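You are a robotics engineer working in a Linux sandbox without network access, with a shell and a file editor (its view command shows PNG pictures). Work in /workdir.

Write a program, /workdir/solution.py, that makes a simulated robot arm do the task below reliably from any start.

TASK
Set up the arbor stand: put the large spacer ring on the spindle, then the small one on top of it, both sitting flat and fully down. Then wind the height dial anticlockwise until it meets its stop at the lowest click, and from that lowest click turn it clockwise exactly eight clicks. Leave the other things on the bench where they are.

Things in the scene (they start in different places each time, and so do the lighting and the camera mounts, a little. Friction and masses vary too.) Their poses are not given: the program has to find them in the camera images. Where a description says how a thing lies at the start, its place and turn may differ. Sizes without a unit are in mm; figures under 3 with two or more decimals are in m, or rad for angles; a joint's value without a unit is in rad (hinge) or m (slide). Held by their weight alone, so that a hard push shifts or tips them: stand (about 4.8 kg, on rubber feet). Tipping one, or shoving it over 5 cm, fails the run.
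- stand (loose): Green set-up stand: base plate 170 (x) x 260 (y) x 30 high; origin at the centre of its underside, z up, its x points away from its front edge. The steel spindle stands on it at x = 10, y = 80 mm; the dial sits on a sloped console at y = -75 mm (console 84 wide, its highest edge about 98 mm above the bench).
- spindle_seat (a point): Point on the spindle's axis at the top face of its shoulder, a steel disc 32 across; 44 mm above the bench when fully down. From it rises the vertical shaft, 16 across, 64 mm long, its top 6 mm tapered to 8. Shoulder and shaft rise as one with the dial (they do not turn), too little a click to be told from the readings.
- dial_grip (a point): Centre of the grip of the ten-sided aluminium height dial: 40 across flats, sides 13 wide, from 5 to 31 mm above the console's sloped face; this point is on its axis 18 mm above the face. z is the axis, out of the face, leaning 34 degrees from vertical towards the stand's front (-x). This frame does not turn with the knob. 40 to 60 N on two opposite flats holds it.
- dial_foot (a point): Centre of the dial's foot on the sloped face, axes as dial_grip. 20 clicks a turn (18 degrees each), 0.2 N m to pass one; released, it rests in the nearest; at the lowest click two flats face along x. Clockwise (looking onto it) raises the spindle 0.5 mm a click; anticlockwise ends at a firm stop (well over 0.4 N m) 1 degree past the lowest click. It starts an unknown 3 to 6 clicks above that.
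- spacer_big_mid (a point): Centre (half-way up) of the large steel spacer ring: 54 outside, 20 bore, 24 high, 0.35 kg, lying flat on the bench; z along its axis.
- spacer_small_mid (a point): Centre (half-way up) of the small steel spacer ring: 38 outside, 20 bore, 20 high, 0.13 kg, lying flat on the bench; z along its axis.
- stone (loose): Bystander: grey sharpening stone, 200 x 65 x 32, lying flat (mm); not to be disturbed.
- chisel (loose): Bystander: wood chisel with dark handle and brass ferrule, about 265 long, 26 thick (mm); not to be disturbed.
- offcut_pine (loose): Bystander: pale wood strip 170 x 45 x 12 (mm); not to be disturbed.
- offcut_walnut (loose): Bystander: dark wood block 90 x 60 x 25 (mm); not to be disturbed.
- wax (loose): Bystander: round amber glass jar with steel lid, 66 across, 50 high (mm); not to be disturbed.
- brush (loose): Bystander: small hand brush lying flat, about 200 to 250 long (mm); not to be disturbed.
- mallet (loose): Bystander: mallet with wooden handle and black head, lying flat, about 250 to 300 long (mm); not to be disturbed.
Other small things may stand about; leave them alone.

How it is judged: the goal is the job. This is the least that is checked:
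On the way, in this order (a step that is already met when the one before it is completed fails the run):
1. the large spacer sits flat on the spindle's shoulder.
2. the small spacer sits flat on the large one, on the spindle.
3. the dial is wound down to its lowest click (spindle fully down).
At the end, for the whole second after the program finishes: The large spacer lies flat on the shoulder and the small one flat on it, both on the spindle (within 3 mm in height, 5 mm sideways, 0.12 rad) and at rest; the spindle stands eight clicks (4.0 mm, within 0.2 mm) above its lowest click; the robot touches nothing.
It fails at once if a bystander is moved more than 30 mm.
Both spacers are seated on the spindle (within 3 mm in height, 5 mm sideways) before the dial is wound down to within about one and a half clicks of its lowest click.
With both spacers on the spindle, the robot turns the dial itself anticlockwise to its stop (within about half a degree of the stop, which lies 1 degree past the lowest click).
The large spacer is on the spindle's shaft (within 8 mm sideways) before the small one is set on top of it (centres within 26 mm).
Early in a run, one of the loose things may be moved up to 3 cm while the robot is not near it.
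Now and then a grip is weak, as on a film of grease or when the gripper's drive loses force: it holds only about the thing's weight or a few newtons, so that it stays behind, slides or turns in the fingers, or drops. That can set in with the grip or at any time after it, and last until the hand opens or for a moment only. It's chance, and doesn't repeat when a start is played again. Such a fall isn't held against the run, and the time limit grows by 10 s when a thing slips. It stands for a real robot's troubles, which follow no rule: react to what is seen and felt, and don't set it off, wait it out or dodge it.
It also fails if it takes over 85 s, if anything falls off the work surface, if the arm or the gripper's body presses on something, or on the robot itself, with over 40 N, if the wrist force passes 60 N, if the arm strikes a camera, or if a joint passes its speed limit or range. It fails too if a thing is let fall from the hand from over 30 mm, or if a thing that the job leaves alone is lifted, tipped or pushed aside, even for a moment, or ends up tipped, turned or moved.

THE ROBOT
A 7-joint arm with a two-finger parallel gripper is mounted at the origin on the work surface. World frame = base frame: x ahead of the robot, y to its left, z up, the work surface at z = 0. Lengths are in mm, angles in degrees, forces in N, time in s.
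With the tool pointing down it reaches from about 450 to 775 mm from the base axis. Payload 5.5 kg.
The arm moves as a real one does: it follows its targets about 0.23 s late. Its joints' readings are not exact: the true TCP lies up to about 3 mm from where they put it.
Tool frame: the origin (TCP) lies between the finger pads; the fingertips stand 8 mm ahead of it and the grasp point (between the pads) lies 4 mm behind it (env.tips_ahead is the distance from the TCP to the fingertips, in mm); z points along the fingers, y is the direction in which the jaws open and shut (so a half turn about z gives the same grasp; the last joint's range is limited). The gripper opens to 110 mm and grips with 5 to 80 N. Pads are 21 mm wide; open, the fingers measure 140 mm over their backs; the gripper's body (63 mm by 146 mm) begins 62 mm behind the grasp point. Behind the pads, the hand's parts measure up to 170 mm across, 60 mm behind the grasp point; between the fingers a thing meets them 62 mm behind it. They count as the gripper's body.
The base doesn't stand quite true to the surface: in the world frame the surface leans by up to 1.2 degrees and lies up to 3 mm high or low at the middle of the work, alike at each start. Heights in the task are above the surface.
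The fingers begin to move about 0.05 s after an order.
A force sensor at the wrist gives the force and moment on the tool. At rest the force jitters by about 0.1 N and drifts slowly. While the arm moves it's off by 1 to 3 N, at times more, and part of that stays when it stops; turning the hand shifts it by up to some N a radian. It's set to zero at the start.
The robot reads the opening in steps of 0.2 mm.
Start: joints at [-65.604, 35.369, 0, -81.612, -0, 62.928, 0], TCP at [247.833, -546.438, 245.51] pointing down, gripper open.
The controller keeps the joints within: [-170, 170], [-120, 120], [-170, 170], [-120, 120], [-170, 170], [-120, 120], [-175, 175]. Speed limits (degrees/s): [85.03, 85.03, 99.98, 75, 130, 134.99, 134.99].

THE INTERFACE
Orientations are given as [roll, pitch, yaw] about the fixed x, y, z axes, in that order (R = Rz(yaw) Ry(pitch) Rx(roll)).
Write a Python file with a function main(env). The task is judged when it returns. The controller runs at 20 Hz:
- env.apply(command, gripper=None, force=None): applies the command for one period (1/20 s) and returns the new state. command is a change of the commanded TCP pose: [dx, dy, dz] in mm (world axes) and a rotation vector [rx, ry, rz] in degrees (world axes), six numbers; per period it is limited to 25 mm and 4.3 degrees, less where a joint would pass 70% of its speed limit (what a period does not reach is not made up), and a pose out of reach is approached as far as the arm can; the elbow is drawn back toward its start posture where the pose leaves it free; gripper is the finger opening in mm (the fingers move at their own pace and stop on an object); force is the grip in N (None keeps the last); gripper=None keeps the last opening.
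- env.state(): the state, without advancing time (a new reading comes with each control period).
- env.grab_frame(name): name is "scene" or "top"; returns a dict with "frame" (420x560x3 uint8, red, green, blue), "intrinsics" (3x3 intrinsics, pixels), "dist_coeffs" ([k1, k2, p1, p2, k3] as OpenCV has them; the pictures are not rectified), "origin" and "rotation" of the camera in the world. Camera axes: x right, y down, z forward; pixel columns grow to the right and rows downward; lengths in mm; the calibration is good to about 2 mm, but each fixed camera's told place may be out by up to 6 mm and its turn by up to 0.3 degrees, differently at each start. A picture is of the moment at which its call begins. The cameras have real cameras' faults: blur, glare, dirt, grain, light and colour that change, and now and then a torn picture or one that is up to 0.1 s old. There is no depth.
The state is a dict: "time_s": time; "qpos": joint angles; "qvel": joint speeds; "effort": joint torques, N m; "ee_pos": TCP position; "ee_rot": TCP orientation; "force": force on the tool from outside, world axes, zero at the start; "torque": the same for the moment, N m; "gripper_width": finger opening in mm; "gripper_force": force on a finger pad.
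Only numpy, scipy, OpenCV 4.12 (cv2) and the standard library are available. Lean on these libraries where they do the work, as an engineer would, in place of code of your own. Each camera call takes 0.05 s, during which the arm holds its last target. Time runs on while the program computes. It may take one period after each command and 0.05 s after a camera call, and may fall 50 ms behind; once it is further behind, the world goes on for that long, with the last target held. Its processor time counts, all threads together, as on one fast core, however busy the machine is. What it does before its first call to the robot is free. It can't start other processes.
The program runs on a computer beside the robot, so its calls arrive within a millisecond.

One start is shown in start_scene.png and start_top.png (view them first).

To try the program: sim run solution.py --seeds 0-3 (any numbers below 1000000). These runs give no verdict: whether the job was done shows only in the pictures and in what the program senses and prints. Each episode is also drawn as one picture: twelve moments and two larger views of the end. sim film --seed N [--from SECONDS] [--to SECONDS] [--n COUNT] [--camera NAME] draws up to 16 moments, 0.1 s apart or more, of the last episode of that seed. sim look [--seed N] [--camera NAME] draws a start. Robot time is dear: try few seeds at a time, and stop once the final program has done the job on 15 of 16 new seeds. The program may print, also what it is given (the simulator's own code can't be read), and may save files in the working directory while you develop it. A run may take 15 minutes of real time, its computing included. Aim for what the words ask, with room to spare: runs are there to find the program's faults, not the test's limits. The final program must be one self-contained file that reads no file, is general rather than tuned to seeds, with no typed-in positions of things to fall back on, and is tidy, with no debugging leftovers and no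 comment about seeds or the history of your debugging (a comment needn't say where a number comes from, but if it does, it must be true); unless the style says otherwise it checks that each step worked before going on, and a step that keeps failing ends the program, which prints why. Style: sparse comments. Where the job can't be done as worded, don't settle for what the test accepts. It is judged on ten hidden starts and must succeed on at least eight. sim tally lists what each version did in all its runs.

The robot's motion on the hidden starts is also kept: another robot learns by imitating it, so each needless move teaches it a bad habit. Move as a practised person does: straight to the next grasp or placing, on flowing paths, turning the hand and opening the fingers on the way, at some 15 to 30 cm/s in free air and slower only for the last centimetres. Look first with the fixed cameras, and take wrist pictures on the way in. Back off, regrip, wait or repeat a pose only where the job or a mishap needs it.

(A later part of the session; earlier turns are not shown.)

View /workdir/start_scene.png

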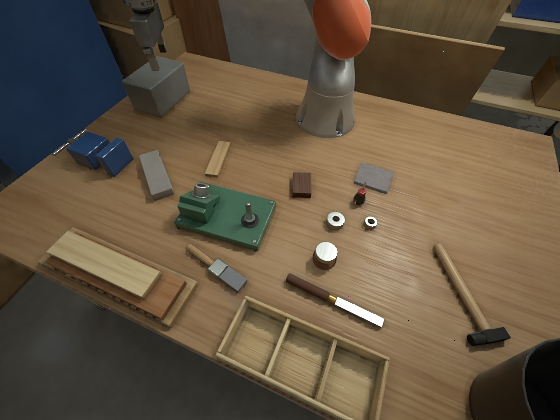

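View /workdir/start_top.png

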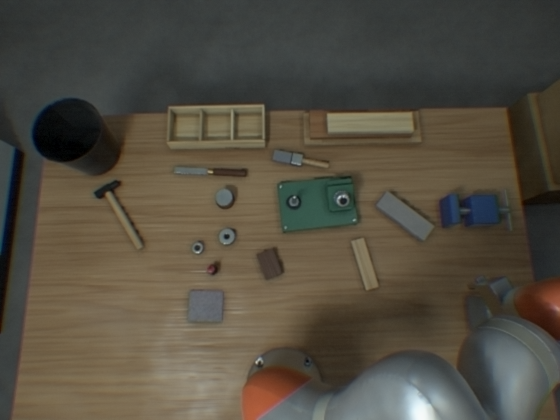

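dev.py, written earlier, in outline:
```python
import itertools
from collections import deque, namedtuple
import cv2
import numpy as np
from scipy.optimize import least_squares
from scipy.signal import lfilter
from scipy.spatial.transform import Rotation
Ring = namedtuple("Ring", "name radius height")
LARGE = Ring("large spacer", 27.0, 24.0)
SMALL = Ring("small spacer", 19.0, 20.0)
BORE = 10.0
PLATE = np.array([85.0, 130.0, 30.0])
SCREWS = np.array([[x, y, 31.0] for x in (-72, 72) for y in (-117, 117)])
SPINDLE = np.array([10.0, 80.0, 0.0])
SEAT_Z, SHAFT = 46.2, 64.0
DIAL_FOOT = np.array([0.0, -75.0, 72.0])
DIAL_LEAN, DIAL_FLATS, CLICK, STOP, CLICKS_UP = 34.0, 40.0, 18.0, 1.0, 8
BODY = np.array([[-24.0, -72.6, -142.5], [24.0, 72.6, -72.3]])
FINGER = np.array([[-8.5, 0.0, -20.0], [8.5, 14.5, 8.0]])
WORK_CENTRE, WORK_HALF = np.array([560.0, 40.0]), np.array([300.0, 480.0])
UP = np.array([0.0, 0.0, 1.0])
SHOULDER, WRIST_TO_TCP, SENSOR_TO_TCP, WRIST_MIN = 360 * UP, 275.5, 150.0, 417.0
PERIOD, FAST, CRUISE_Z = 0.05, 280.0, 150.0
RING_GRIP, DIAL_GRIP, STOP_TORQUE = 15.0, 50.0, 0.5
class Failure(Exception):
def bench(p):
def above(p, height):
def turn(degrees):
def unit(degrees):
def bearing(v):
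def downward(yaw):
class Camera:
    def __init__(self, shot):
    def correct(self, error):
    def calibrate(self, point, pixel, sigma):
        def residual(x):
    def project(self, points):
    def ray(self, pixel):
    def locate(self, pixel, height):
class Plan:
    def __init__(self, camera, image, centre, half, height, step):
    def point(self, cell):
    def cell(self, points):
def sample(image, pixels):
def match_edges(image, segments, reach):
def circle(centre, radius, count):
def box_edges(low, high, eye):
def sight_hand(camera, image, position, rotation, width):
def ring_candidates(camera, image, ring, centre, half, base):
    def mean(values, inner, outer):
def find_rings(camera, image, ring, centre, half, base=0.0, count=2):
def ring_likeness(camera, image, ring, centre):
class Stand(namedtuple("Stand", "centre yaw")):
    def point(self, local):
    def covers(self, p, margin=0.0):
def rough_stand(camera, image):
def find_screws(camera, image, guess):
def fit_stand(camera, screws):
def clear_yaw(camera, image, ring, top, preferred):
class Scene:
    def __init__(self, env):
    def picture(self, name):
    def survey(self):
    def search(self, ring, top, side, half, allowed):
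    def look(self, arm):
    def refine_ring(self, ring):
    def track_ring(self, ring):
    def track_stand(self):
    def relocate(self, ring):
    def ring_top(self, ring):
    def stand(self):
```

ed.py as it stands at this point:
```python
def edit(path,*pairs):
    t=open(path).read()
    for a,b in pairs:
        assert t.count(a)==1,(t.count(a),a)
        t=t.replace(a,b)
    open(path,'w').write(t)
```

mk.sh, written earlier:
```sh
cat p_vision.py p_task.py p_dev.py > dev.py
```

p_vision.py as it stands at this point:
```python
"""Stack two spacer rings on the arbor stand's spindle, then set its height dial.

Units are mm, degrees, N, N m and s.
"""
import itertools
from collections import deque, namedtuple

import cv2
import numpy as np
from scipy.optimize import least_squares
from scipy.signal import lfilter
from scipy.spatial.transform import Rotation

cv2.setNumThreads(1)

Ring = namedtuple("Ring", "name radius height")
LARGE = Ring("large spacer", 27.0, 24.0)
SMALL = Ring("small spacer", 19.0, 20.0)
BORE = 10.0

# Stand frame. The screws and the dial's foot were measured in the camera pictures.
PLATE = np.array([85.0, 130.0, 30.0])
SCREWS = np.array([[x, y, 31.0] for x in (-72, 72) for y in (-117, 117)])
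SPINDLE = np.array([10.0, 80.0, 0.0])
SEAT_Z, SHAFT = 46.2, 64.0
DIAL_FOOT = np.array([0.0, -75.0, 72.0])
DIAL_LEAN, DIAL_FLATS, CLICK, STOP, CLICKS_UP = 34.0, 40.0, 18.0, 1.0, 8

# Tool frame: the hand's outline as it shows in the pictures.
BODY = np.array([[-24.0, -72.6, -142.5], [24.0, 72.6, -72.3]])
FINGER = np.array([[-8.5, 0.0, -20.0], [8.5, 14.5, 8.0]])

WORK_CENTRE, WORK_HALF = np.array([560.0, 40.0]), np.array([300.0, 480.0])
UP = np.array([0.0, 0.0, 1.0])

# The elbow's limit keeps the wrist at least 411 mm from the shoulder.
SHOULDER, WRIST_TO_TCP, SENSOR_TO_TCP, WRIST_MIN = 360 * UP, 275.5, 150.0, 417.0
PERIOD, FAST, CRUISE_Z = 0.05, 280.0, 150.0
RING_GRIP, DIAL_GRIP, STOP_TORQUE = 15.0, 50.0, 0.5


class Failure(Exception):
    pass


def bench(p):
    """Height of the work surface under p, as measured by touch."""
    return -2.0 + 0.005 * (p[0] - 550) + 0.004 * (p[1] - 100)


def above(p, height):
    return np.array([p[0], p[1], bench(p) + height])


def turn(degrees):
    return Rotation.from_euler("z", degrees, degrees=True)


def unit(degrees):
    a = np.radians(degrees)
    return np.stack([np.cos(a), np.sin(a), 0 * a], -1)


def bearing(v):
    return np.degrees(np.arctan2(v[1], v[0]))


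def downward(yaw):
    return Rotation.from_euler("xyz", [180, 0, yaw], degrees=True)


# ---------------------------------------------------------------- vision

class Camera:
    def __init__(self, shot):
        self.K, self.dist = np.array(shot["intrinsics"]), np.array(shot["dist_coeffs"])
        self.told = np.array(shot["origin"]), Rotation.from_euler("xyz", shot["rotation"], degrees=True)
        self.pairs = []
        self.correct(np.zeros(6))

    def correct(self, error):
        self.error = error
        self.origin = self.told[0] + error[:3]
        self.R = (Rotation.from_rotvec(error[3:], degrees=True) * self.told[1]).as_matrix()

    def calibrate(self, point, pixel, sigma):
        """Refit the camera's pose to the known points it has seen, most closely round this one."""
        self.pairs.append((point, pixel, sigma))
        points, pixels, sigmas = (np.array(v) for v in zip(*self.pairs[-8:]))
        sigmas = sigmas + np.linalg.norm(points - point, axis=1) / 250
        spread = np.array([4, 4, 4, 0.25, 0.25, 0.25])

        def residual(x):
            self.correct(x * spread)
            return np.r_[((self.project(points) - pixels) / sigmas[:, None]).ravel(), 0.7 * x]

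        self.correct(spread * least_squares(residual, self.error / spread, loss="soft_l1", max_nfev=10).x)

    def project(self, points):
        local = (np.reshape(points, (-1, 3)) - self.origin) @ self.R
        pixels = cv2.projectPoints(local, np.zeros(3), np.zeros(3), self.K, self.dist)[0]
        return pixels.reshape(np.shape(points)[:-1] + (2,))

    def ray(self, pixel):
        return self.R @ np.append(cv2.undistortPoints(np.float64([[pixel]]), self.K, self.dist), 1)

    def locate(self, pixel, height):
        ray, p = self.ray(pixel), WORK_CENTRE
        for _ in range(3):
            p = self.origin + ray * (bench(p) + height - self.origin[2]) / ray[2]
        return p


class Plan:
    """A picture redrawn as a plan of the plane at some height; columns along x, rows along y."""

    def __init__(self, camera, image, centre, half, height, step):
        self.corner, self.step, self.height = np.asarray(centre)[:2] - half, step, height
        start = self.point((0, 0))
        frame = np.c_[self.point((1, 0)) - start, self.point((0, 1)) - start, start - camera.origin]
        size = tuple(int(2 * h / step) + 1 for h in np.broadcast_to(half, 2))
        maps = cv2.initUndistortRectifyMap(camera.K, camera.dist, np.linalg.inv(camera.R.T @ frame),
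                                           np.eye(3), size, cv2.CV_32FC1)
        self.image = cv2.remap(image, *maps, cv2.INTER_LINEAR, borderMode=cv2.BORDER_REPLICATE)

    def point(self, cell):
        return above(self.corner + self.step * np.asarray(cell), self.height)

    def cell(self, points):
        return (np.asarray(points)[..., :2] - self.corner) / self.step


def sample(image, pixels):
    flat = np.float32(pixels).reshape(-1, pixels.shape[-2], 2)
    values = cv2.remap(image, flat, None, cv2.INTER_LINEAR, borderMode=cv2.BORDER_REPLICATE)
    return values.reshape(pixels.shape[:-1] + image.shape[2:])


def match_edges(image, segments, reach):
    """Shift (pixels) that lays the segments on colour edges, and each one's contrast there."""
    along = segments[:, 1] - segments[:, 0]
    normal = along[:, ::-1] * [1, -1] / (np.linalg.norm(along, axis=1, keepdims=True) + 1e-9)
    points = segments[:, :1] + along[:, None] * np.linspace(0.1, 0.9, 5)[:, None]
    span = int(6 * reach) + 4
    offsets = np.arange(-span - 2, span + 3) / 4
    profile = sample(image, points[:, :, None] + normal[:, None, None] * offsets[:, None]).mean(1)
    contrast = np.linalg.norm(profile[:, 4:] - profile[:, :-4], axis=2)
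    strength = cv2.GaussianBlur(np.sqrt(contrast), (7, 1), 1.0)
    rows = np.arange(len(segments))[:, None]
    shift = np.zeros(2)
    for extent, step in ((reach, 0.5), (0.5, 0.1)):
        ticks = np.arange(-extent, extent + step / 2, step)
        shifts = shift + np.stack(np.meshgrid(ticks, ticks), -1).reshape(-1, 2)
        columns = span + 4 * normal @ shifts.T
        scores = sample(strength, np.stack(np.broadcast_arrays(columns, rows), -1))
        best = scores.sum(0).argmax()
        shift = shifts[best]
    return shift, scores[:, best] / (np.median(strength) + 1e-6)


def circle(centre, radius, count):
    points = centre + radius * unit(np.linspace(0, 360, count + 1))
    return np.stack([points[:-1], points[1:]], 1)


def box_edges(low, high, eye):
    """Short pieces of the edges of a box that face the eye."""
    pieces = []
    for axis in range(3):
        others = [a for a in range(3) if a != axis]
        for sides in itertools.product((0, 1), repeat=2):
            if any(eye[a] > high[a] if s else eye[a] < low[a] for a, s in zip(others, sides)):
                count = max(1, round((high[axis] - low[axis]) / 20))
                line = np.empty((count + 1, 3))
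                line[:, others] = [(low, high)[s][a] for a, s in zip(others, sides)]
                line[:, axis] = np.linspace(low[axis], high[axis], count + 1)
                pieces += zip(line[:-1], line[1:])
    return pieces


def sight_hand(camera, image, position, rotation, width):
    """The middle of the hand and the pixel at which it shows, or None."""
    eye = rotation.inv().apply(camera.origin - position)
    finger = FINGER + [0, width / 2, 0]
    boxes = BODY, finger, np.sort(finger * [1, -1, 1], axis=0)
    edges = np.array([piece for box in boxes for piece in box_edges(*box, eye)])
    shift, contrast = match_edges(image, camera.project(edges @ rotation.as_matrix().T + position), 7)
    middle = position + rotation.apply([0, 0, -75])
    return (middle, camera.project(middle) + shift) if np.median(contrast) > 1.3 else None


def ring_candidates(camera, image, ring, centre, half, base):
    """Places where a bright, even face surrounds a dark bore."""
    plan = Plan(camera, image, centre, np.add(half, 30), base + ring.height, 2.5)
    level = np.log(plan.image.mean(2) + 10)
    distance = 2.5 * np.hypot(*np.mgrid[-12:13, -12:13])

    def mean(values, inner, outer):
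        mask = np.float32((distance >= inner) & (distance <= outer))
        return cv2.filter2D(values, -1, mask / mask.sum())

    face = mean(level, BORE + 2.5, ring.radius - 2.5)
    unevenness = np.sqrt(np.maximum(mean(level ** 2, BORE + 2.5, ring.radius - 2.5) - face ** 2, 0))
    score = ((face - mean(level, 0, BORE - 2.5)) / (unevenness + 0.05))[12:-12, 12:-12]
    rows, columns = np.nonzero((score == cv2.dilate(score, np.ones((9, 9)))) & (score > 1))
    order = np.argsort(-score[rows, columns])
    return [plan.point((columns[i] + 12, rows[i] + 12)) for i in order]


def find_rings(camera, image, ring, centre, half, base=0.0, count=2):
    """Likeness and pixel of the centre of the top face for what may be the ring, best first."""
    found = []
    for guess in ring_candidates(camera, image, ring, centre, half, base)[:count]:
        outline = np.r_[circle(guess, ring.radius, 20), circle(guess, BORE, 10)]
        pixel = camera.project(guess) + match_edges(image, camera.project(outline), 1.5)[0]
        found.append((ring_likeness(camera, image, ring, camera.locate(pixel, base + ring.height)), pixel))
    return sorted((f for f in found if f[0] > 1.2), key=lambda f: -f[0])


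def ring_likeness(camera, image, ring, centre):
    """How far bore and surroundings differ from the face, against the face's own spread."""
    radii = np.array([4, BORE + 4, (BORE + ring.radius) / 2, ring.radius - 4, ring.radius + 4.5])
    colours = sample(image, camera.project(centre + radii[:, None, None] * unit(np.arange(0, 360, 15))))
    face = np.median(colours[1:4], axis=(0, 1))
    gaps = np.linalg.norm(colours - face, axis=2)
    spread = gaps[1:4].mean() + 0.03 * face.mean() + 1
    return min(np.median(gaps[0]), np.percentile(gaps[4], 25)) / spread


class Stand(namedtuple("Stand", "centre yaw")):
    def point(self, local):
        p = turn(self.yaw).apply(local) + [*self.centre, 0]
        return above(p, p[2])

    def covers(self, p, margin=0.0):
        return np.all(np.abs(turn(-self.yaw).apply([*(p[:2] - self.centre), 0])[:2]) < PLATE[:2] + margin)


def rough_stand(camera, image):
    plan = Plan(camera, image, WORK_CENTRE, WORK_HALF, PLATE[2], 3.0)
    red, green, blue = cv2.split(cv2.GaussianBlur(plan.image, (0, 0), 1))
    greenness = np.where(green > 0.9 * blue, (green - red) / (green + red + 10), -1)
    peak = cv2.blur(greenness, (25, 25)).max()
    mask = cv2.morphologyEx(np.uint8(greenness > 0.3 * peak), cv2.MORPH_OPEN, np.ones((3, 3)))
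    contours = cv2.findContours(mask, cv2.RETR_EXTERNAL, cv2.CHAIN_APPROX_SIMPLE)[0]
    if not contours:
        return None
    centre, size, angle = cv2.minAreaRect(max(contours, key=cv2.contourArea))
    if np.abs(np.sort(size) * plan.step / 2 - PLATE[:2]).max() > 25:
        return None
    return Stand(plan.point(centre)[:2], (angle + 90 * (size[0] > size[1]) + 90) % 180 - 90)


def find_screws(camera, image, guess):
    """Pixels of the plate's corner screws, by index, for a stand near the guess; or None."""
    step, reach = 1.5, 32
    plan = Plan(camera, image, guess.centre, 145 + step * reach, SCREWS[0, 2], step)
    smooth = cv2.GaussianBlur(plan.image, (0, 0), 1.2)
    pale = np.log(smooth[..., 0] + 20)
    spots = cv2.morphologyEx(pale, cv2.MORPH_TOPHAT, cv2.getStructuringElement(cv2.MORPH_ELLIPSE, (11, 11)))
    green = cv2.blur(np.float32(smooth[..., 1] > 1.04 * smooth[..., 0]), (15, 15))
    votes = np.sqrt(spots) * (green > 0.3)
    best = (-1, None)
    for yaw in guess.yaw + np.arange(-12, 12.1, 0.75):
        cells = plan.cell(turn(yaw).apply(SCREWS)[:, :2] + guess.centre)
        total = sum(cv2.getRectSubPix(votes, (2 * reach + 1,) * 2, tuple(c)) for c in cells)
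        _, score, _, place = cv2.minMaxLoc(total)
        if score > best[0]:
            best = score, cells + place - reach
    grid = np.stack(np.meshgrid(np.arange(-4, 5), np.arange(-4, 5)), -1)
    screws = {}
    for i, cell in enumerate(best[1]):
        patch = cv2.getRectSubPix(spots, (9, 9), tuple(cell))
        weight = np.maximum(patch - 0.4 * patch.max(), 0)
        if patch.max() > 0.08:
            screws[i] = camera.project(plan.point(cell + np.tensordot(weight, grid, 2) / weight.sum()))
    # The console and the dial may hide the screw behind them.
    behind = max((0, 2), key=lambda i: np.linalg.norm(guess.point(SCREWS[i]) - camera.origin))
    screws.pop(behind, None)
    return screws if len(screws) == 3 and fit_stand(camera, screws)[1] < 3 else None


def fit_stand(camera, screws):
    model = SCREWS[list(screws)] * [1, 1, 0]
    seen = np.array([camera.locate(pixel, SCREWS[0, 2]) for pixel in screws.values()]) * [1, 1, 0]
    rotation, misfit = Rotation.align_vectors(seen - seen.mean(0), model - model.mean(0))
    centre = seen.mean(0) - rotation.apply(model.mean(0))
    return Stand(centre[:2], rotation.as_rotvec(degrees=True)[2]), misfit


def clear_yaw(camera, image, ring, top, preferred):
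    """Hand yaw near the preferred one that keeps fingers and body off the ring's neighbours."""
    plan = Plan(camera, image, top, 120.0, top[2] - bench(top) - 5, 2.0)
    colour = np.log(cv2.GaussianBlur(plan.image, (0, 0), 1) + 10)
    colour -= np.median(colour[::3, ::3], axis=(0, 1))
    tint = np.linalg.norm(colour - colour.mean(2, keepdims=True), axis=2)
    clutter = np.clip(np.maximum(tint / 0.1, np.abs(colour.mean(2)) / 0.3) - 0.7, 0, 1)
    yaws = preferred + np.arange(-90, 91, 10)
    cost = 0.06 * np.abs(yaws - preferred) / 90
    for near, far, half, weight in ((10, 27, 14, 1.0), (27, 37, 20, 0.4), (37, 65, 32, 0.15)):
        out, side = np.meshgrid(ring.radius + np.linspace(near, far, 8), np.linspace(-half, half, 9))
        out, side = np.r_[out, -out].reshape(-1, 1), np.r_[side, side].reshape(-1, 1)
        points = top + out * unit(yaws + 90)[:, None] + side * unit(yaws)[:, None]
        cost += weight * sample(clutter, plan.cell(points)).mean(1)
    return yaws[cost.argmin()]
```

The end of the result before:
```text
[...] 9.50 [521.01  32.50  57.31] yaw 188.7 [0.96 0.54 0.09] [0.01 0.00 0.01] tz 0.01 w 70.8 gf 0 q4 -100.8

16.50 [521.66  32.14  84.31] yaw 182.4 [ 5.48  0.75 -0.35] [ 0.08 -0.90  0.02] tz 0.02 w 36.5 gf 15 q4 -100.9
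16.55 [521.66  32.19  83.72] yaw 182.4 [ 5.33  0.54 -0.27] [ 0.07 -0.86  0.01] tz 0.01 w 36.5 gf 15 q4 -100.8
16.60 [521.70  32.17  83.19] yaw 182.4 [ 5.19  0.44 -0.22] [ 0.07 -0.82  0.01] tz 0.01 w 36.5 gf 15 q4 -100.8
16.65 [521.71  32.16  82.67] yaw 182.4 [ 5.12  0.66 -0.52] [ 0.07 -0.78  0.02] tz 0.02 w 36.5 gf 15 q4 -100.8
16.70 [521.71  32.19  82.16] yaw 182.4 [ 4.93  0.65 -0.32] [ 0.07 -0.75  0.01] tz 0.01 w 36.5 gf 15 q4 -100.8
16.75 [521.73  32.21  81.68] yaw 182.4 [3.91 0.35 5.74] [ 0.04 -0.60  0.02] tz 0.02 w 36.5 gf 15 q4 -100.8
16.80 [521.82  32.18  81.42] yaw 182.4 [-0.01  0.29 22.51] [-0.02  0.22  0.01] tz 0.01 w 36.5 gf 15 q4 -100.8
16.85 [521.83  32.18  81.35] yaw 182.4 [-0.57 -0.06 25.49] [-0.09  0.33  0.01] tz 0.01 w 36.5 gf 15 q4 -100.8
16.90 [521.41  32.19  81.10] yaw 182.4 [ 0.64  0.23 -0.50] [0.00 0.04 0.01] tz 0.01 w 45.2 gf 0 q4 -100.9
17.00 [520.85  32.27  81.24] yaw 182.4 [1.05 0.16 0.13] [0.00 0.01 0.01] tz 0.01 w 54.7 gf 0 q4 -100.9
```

```bash
cd /workdir; cat > t6.py <<'E'
import dev,pickle,sys
from dev import *
dev.log=lambda *a:None
np.set_printoptions(suppress=True,precision=2,linewidth=220,floatmode='fixed')
A=[];b=[]
for k in range(5):
    log,fr=pickle.load(open(f'data/run{k}.pkl','rb'))
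    for l in log:
        z=Rotation.from_euler('xyz',l['ee_rot'],degrees=True).apply(UP)
        if z[2]>-.98:
            A.append(np.c_[np.cross(z,-UP),np.cross(z,l['force']),np.kron(np.eye(5)[k],np.eye(3))]);b.append(l['torque'])
A=np.vstack(A);b=np.hstack(b);x=np.linalg.lstsq(A,b)[0];print(x[:2].tolist(),np.std(A@x-b))
log,fr=pickle.load(open('data/run3.pkl','rb'))
c=Camera(fr[1][2]);g=rough_stand(Camera(fr[0][2]),np.float32(fr[0][2]['frame']));ims=[]
for n,s,f in [fr[i] for i in (1,5,6,10,11,12)]:
    im=np.float32(f['frame']);sc=find_screws(c,im,g);print(s['time_s'],sc and (list(sc),fit_stand(c,sc)))
    u=c.project(g.point([0,0,40]));o=cv2.resize(cv2.getRectSubPix(f['frame'],(130,100),tuple(u)),None,fx=5,fy=5,interpolation=cv2.INTER_CUBIC)
    for p in (sc or {}).values(): cv2.circle(o,tuple(np.int32((p-u)*5+[324.5,249.5])),14,(255,0,255),1)
    ims.append(o)
cv2.imwrite('o.png',np.vstack([np.hstack(ims[:3]),np.hstack(ims[3:])])[...,::-1])
E
python3 t6.py
```

View /workdir/o.png

```text
[0.5277153034054696, 0.20643547046732136] 0.21974725025212208
0.05 ([1, 2, 3], (Stand(centre=array([528.35, -50.03]), yaw=np.float64(7.213543175049058)), np.float64(0.9894184019375798)))
5.2 ([1, 2, 3], (Stand(centre=array([530.66, -49.27]), yaw=np.float64(8.297304528167372)), np.float64(1.8130085282151296)))
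7.2 ([1, 2, 3], (Stand(centre=array([530.81, -49.04]), yaw=np.float64(8.244636535514822)), np.float64(1.9944081850053836)))
12.6 ([1, 2, 3], (Stand(centre=array([530.55, -49.40]), yaw=np.float64(8.20149461903016)), np.float64(1.938291376774164)))
15.0 ([1, 2, 3], (Stand(centre=array([530.62, -49.41]), yaw=np.float64(8.311114345664919)), np.float64(1.7017592517263265)))
16.9 None
```

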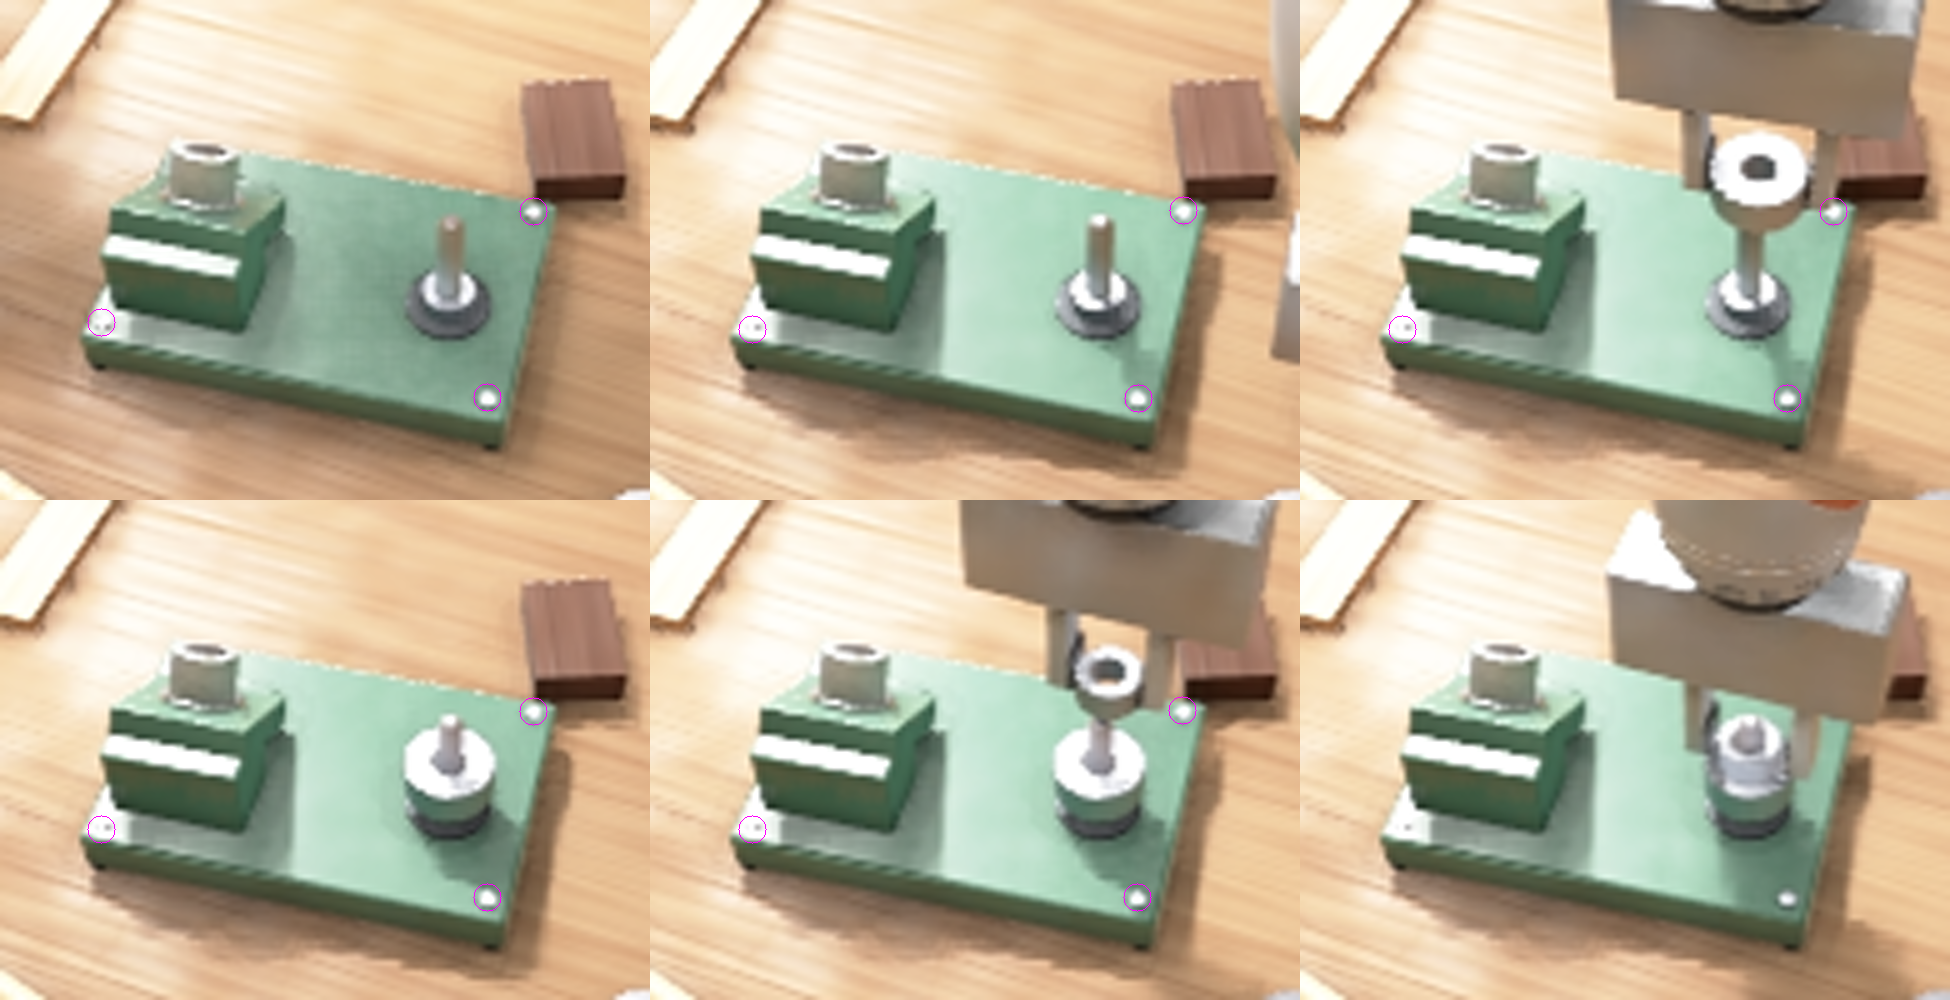

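```bash
cd /workdir; cat > t6.py <<'E'
import dev,pickle,sys
from dev import *
np.set_printoptions(suppress=True,precision=3,linewidth=220,floatmode='fixed')
A=[];b=[];A2=[];b2=[]
for k in range(5):
    log,fr=pickle.load(open(f'data/run{k}.pkl','rb'))
    for l in log:
        z=Rotation.from_euler('xyz',l['ee_rot'],degrees=True).apply(UP)
        if z[2]>-.98 and l['gripper_force']<1: A.append(np.cross(z,-UP)[:,None]);b.append(l['torque'])
        elif z[2]>-.98: A2.append(np.cross(z,l['force'])[:,None]);b2.append((l['torque'],np.cross(z,-UP)))
A=np.vstack(A);b=np.hstack(b);x=np.linalg.lstsq(A,b)[0];print(x,np.std(A@x-b))
A=np.vstack(A2);b=np.hstack([t-x*g for t,g in b2]);x=np.linalg.lstsq(A,b)[0];print(x,np.std(A@x-b))
D=[]
for k in range(28):
    F=pickle.load(open(f'data/start{k}.pkl','rb'))
    c=Camera(F[0]);im=np.mean([np.float32(f['frame']) for f in F[0::2]],0)
    D.append((c,im,fit_stand(c,find_screws(c,im,rough_stand(Camera(F[1]),np.float32(F[1]['frame']))))[0]))
def prof(segs):
    tot=0
    for c,im,s in D:
        uv=c.project(turn(s.yaw).apply(segs.reshape(-1,3)).reshape(segs.shape)+above(s.centre,0))
        d=uv[:,1]-uv[:,0];n=d[:,::-1]*[1,-1]/np.linalg.norm(d,axis=1)[:,None];p=uv[:,:1]+d[:,None]*np.linspace(.1,.9,5)[:,None]
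        tot+=np.sqrt(np.linalg.norm((sample(im,p+.5*n[:,None])-sample(im,p-.5*n[:,None])).mean(1),axis=1)).mean()
    return tot/28
def line(a,b,n=6): q=np.linspace(a,b,n+1);return np.stack([q[:-1],q[1:]],1)
np.set_printoptions(precision=1)
def scan(name,f,vals): print(name,' '.join('%g:%.1f'%(v,prof(f(v))) for v in vals))
scan('-x top',lambda v:line([v,-40,30],[v,115,30]),np.arange(-89,-80))
scan('+x top',lambda v:line([v,-115,30],[v,115,30]),np.arange(80,90))
scan('+y top',lambda v:line([-75,v,30],[75,v,30]),np.arange(125,135))
scan('-y top',lambda v:line([55,v,30],[78,v,30],1),np.arange(-135,-125))
scan('+x bot',lambda v:line([85,-115,v],[85,115,v]),np.arange(-2,12))
scan('+y bot',lambda v:line([-75,130,v],[75,130,v]),np.arange(-2,14))
for z in (30,32,34,36,38): scan('collar %d'%z,lambda v:circle(np.array([10,80,z]),v,16),np.arange(22,28))
for z in (44,46,48): scan('shoulder %d'%z,lambda v:circle(np.array([10,80,z]),v,12),np.arange(13,19))
scan('console side foot',lambda v:line([0,v,30],[35,v,30],2),np.arange(-38,-28))
scan('console back foot',lambda v:line([v,-110,30],[v,-40,30],3),np.arange(30,60,2))
E
python3 t6.py
```

```text
[1.495] 0.013438966520098404
[0.206] 0.2924888190358354
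-x top -89:2.8 -88:3.0 -87:3.3 -86:3.8 -85:4.4 -84:5.0 -83:5.4 -82:5.5 -81:5.3
+x top 80:2.7 81:3.7 82:5.0 83:5.9 84:6.3 85:6.0 86:5.4 87:4.5 88:3.7 89:3.1
+y top 125:3.1 126:4.2 127:5.2 128:5.9 129:6.2 130:5.8 131:5.1 132:4.3 133:3.7 134:3.5
-y top -135:1.8 -134:2.0 -133:2.3 -132:2.7 -131:3.3 -130:4.0 -129:4.6 -128:5.0 -127:5.2 -126:5.0
+x bot -2:4.2 -1:4.2 0:4.2 1:4.3 2:4.3 3:4.3 4:4.3 5:4.2 6:4.1 7:4.0 8:3.8 9:3.6 10:3.4 11:3.2
+y bot -2:4.0 -1:4.1 0:4.2 1:4.3 2:4.4 3:4.5 4:4.5 5:4.5 6:4.5 7:4.4 8:4.3 9:4.2 10:4.0 11:3.9 12:3.7 13:3.6
collar 30 22:4.0 23:4.4 24:4.6 25:4.8 26:5.1 27:5.5
collar 32 22:3.8 23:4.1 24:4.3 25:4.5 26:5.1 27:5.5
collar 34 22:3.7 23:3.6 24:3.9 25:4.6 26:5.1 27:5.2
collar 36 22:3.5 23:3.3 24:3.9 25:4.6 26:4.8 27:4.7
collar 38 22:3.4 23:3.7 24:4.0 25:4.3 26:4.3 27:4.2
shoulder 44 13:5.3 14:6.7 15:7.9 16:8.1 17:7.2 18:5.4
shoulder 46 13:4.3 14:6.2 15:7.8 16:8.3 17:7.5 18:5.9
shoulder 48 13:4.0 14:5.4 15:7.0 16:7.7 17:7.3 18:6.5
console side foot -38:2.3 -37:2.3 -36:2.6 -35:3.1 -34:3.5 -33:3.8 -32:3.7 -31:3.4 -30:3.0 -29:2.7
console back foot 30:2.5 32:3.3 34:3.9 36:4.1 38:3.3 40:2.2 42:1.6 44:1.5 46:1.6 48:1.8 50:2.1 52:2.4 54:2.6 56:2.2 58:3.2
```

```bash
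cd /workdir; cp dev.py old.py; python3 - <<'E'
from ed import edit
t=open('p_vision.py').read()
a=t.index('def match_edges');b=t.index('def circle')
t=t[:a]+'''class Edges:
    """Colour contrast across each of some image segments, as they slide along their normals."""

    def __init__(self, image, segments, reach):
        along = segments[:, 1] - segments[:, 0]
        self.normal = along[:, ::-1] * [1, -1] / (np.linalg.norm(along, axis=1, keepdims=True) + 1e-9)
        self.span = int(6 * reach) + 4
        points = segments[:, :1] + along[:, None] * np.linspace(0.1, 0.9, 5)[:, None]
        offsets = np.arange(-self.span - 2, self.span + 3) / 4
        profile = sample(image, points[:, :, None] + self.normal[:, None, None] * offsets[:, None]).mean(1)
        contrast = np.linalg.norm(profile[:, 4:] - profile[:, :-4], axis=2)
        self.strength = cv2.GaussianBlur(np.sqrt(contrast), (7, 1), 1.0)
        self.strength /= np.median(self.strength) + 1e-6

    def at(self, slides):
        rows = np.arange(len(slides))[:, None]
        return sample(self.strength, np.stack(np.broadcast_arrays(self.span + 4 * slides, rows), -1))

    def best(self, jacobian, extents, steps):
        """Grid search, coarse then fine, for parameters that slide the segments by jacobian @ x."""
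        x = np.zeros(len(steps))
        for extents, steps in (extents, steps), (steps, np.divide(steps, 5)):
            ticks = [step * np.arange(-round(e / step), round(e / step) + 1) for e, step in zip(extents, steps)]
            grid = x + np.stack(np.meshgrid(*ticks), -1).reshape(-1, len(x))
            scores = self.at(np.float32(jacobian @ grid.T))
            best = scores.sum(0).argmax()
            x = grid[best]
        return x, scores[:, best]


def match_edges(image, segments, reach):
    """Shift (pixels) that lays the segments on colour edges, and each one's contrast there."""
    edges = Edges(image, segments, reach)
    return edges.best(edges.normal, (reach, reach), (0.5, 0.5))


def line(start, end):
    points = np.linspace(start, end, max(1, round(np.linalg.norm(np.subtract(end, start)) / 20)) + 1)
    return np.stack([points[:-1], points[1:]], 1)


'''+t[b:]
a=t.index("                count = max(1, round((high");b=t.index("    return pieces")
t=t[:a]+'''                ends = np.array([low, high])
                ends[:, others] = [(low, high)[s][a] for a, s in zip(others, sides)]
                pieces += list(line(*ends))
'''+t[b:]
a=t.index('def find_screws');b=t.index('def clear_yaw')
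t=t[:a]+'''def stand_outline():
    """Edges of plate, console, spindle and dial that face the scene camera, as measured in its pictures."""
    back, front, left, right, top = 84.2, -82.6, 129.0, -127.3, PLATE[2]
    dial_top = np.r_[circle(31 * UP, 20.5, 10), circle(31 * UP, 12.5, 6)] @ DIAL_TILT.as_matrix().T + DIAL_FOOT
    return np.concatenate([
        line([back, -120, top], [back, 120, top]), line([front, -50, top], [front, 120, top]),
        line([-78, left, top], [78, left, top]), line([55, right, top], [78, right, top]),
        line([0, -33, top], [35, -33, top]), line([36, -110, top], [36, -40, top]),
        circle(SPINDLE + 31 * UP, 27.3, 10), circle(SPINDLE + SEAT_Z * UP, 16, 8), dial_top])


def match_stand(camera, image, guess, wide):
    """The stand's pose near a guess, with the mean edge contrast there and at the guess."""
    outline = stand_outline()
    pixels = camera.project(guess.point(outline))
    edges = Edges(image, pixels, 18 if wide else 4)
    moved = [camera.project(guess.moved(x).point(outline)) - pixels for x in np.eye(3)]
    jacobian = np.stack([(m.mean(1) * edges.normal).sum(1) for m in moved], 1)
    x, contrast = edges.best(jacobian, *(((36, 36, 9), (3, 3, 1.5)) if wide else ((5, 5, 2), (1, 1, 0.5))))
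    return guess.moved(x), contrast.mean(), edges.at(np.zeros((len(outline), 1))).mean()


'''+t[b:]
open('p_vision.py','w').write(t)
edit('p_vision.py',
('''        p = turn(self.yaw).apply(local) + [*self.centre, 0]
        return above(p, p[2])
''','''        p = local @ turn(self.yaw).as_matrix().T + [*self.centre, 0]
        return p + np.multiply.outer(bench(p), UP)

    def moved(self, x):
        return Stand(self.centre + x[:2], self.yaw + x[2])
'''),
("(p[0] - 550) + 0.004 * (p[1] - 100)","(p[..., 0] - 550) + 0.004 * (p[..., 1] - 100)"),
("The screws and the dial's foot were","The dial's foot was"),
("SCREWS = np.array([[x, y, 31.0] for x in (-72, 72) for y in (-117, 117)])\n",""),
("DIAL_LEAN, DIAL_FLATS, CLICK, STOP, CLICKS_UP = 34.0, 40.0","DIAL_TILT = Rotation.from_euler(\"y\", -34, degrees=True)\nDIAL_FLATS, CLICK, STOP, CLICKS_UP = 40.0"),
("SHOULDER, WRIST_TO_TCP, SENSOR_TO_TCP, WRIST_MIN = 360 * UP, 275.5, 150.0, 417.0\n","SHOULDER, WRIST_TO_TCP, WRIST_MIN = 360 * UP, 275.5, 417.0\n# Fitted to the sensor's readings: its distance from the TCP in m, the hand's weight times its lever.\nSENSOR_TO_TCP, HAND_MOMENT = 0.206, 1.495\n"),
)
E
sh mk.sh; cat > t7.py <<'E'
import dev,old,pickle,time
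from dev import *
np.set_printoptions(suppress=True,precision=2,linewidth=220,floatmode='fixed')
rng=np.random.default_rng(0)
def fit(c,im,g):
    g,a,b=match_stand(c,im,g,True);g,a,_=match_stand(c,im,g,False);return g,a,b
E=[]
for k in range(28):
    F=pickle.load(open(f'data/start{k}.pkl','rb'));c=Camera(F[0]);im=np.float32(F[0]['frame']);oc=old.Camera(F[0])
    r=rough_stand(Camera(F[1]),np.float32(F[1]['frame']));s=old.fit_stand(oc,old.find_screws(oc,im,old.Stand(*r)))[0]
    t=time.process_time();g,a,b=fit(c,im,r);t=time.process_time()-t
    g2=fit(c,np.float32(F[2]['frame']),r)[0]
    far=[np.abs(np.r_[(h:=fit(c,im,g.moved(np.r_[30*unit(rng.uniform(0,360))[:2],rng.uniform(-8,8)]))[0]).centre-g.centre,h.yaw-g.yaw]).max() for _ in range(6)]
    wrong=match_stand(c,im,g.moved(np.array([0,120,30.])),True)[1];wrong=fit(c,im,g.moved(np.array([0,120,30.])))[1]
    E.append(np.r_[g.centre-s.centre,g.yaw-s.yaw]);print(k,E[-1],np.r_[g.centre-g2.centre,g.yaw-g2.yaw],'%.2f wrong %.2f far %.1f t %.3f'%(a,wrong,max(far),t))
print(np.mean(E,0),np.std(E,0))
for k in range(5):
    log,fr=pickle.load(open(f'data/run{k}.pkl','rb'));c=Camera(fr[1][2]);g=fit(c,np.float32(fr[1][2]['frame']),rough_stand(Camera(fr[0][2]),np.float32(fr[0][2]['frame'])))[0]
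    print('run',k)
    for n,s,f in fr[2:]:
        if s['gripper_force']>1:
            h,a,b=match_stand(c,np.float32(f['frame']),g,False);print('  ',s['ee_pos'],np.r_[h.centre-g.centre,h.yaw-g.yaw],'%.2f %.2f'%(a,b))
E
python3 t7.py
```

```text
0 [ 0.83  1.19 -0.16] [ 0.00 -0.20  0.10] 2.03 wrong 1.20 far 0.7 t 0.281
1 [ 0.06 -0.65  0.28] [0.00 0.00 0.00] 1.99 wrong 1.54 far 0.3 t 0.111
2 [ 1.35 -0.15 -0.13] [0.00 0.00 0.00] 2.10 wrong 1.47 far 0.4 t 0.157
3 [ 0.50 -1.09 -0.44] [0.00 0.00 0.00] 2.11 wrong 1.46 far 0.6 t 0.081
4 [ 0.32  0.18 -0.19] [0.00 0.00 0.00] 2.02 wrong 1.50 far 7.7 t 0.094
5 [ 0.32  0.79 -0.16] [0.00 0.00 0.00] 1.99 wrong 1.21 far 0.3 t 0.095
6 [-0.27 -0.17 -0.77] [ 0.00  0.00 -0.30] 2.33 wrong 1.57 far 0.3 t 0.094
7 [ 0.09  0.26 -0.13] [0.00 0.00 0.00] 1.81 wrong 1.30 far 0.7 t 0.081
8 [ 0.35  0.06 -0.34] [0.00 0.00 0.00] 2.13 wrong 1.51 far 0.5 t 0.081
9 [ 0.87  1.10 -1.09] [0.00 0.00 0.00] 2.20 wrong 1.36 far 0.5 t 0.174
10 [ 0.41  0.15 -0.37] [0.00 0.00 0.00] 2.06 wrong 1.30 far 0.8 t 0.128
11 [ 0.99 -0.86 -0.26] [0.00 0.00 0.00] 2.20 wrong 1.42 far 0.4 t 0.094
12 [-0.23  0.79  0.15] [0.00 0.00 0.00] 2.35 wrong 1.52 far 0.5 t 0.109
13 [ 0.32  0.17 -0.14] [0.00 0.00 0.00] 2.10 wrong 1.51 far 0.5 t 0.110
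14 [-0.21 -0.31  0.27] [0.00 0.00 0.00] 1.86 wrong 1.25 far 0.4 t 0.111
15 [-0.58 -0.31  0.15] [0.00 0.00 0.00] 2.20 wrong 1.43 far 22.4 t 0.110
16 [ 0.07  0.65 -0.34] [-0.20  0.00 -0.10] 2.13 wrong 1.56 far 0.5 t 0.110
17 [ 1.28 -0.52 -0.28] [0.60 0.00 0.00] 2.20 wrong 1.42 far 0.4 t 0.097
18 [-0.54  0.47 -0.51] [0.00 0.00 0.00] 2.14 wrong 1.58 far 0.7 t 0.097
19 [-0.09  0.60 -0.33] [0.00 0.00 0.00] 2.27 wrong 1.50 far 31.4 t 0.096
20 [ 0.21 -0.80 -0.62] [0.00 0.00 0.00] 1.91 wrong 1.55 far 1.4 t 0.096
21 [-1.61 -0.36 -0.33] [0.00 0.00 0.00] 2.04 wrong 1.42 far 0.3 t 0.129
22 [ 0.05 -0.46  0.29] [0.00 0.00 0.00] 2.06 wrong 1.50 far 0.3 t 0.144
23 [-0.32 -0.13 -0.09] [0.00 0.00 0.00] 2.04 wrong 1.34 far 0.4 t 0.142
24 [ 1.05  0.41 -0.12] [0.40 0.00 0.30] 2.11 wrong 1.36 far 7.2 t 0.144
25 [-1.02  0.39 -0.11] [0.00 0.00 0.00] 2.26 wrong 1.43 far 0.2 t 0.143
26 [ 0.90 -0.20 -0.24] [0.00 0.00 0.00] 2.34 wrong 1.58 far 0.2 t 0.145
27 [ 0.14  0.32 -0.16] [0.00 0.00 0.00] 1.93 wrong 1.54 far 0.5 t 0.142
[ 0.19  0.05 -0.22] [0.66 0.58 0.30]
run 0
   [543.36 334.17  13.62] [ 0.00 -0.60 -0.20] 1.73 1.72
   [586.12 -90.96 145.65] [0.00 0.00 0.00] 1.77 1.77
   [471.62 226.64  12.56] [-0.60 -0.40 -0.40] 1.56 1.55
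   [470.55 226.56  12.78] [-0.80 -0.60  0.00] 1.56 1.55
   [582.77 -92.26 145.80] [0.00 0.00 0.00] 1.68 1.68
run 1
   [436.16 397.83  12.48] [ 0.00 -0.60 -0.20] 2.14 2.13
   [575.33 -63.54 145.84] [0.00 0.00 0.00] 1.97 1.97
   [527.48 208.72  12.32] [0.00 0.00 0.00] 1.92 1.92
   [578.08 -62.57 145.84] [0.00 0.00 0.00] 1.84 1.84
run 2
   [491.77 267.77  12.36] [ 0.20 -0.60 -0.20] 2.07 2.06
   [641.17 -60.74 146.25] [0.80 0.00 0.10] 1.85 1.84
   [483.25 377.59  12.64] [-0.20 -0.60  0.10] 1.81 1.81
   [642.73 -64.17 146.17] [0.00 0.00 0.00] 1.68 1.68
run 3
   [528.73 212.94  12.30] [0.00 0.00 0.00] 2.26 2.26
   [520.62  35.95 139.65] [0.00 0.00 0.00] 2.11 2.11
   [473.95 316.21  12.37] [-0.20 -0.60  0.40] 1.94 1.93
   [519.90  35.66 139.68] [-0.60 -0.40  0.70] 1.90 1.88
run 4
   [516.72 205.80  12.20] [0.00 0.00 0.00] 2.19 2.19
   [527.51 -87.36 139.23] [0.00 0.00 0.00] 1.99 1.99
   [534.92 332.24  12.75] [-0.80 -1.00  0.30] 2.00 1.98
   [528.24 -87.37 139.25] [-0.60 -0.80  0.20] 1.88 1.87
```

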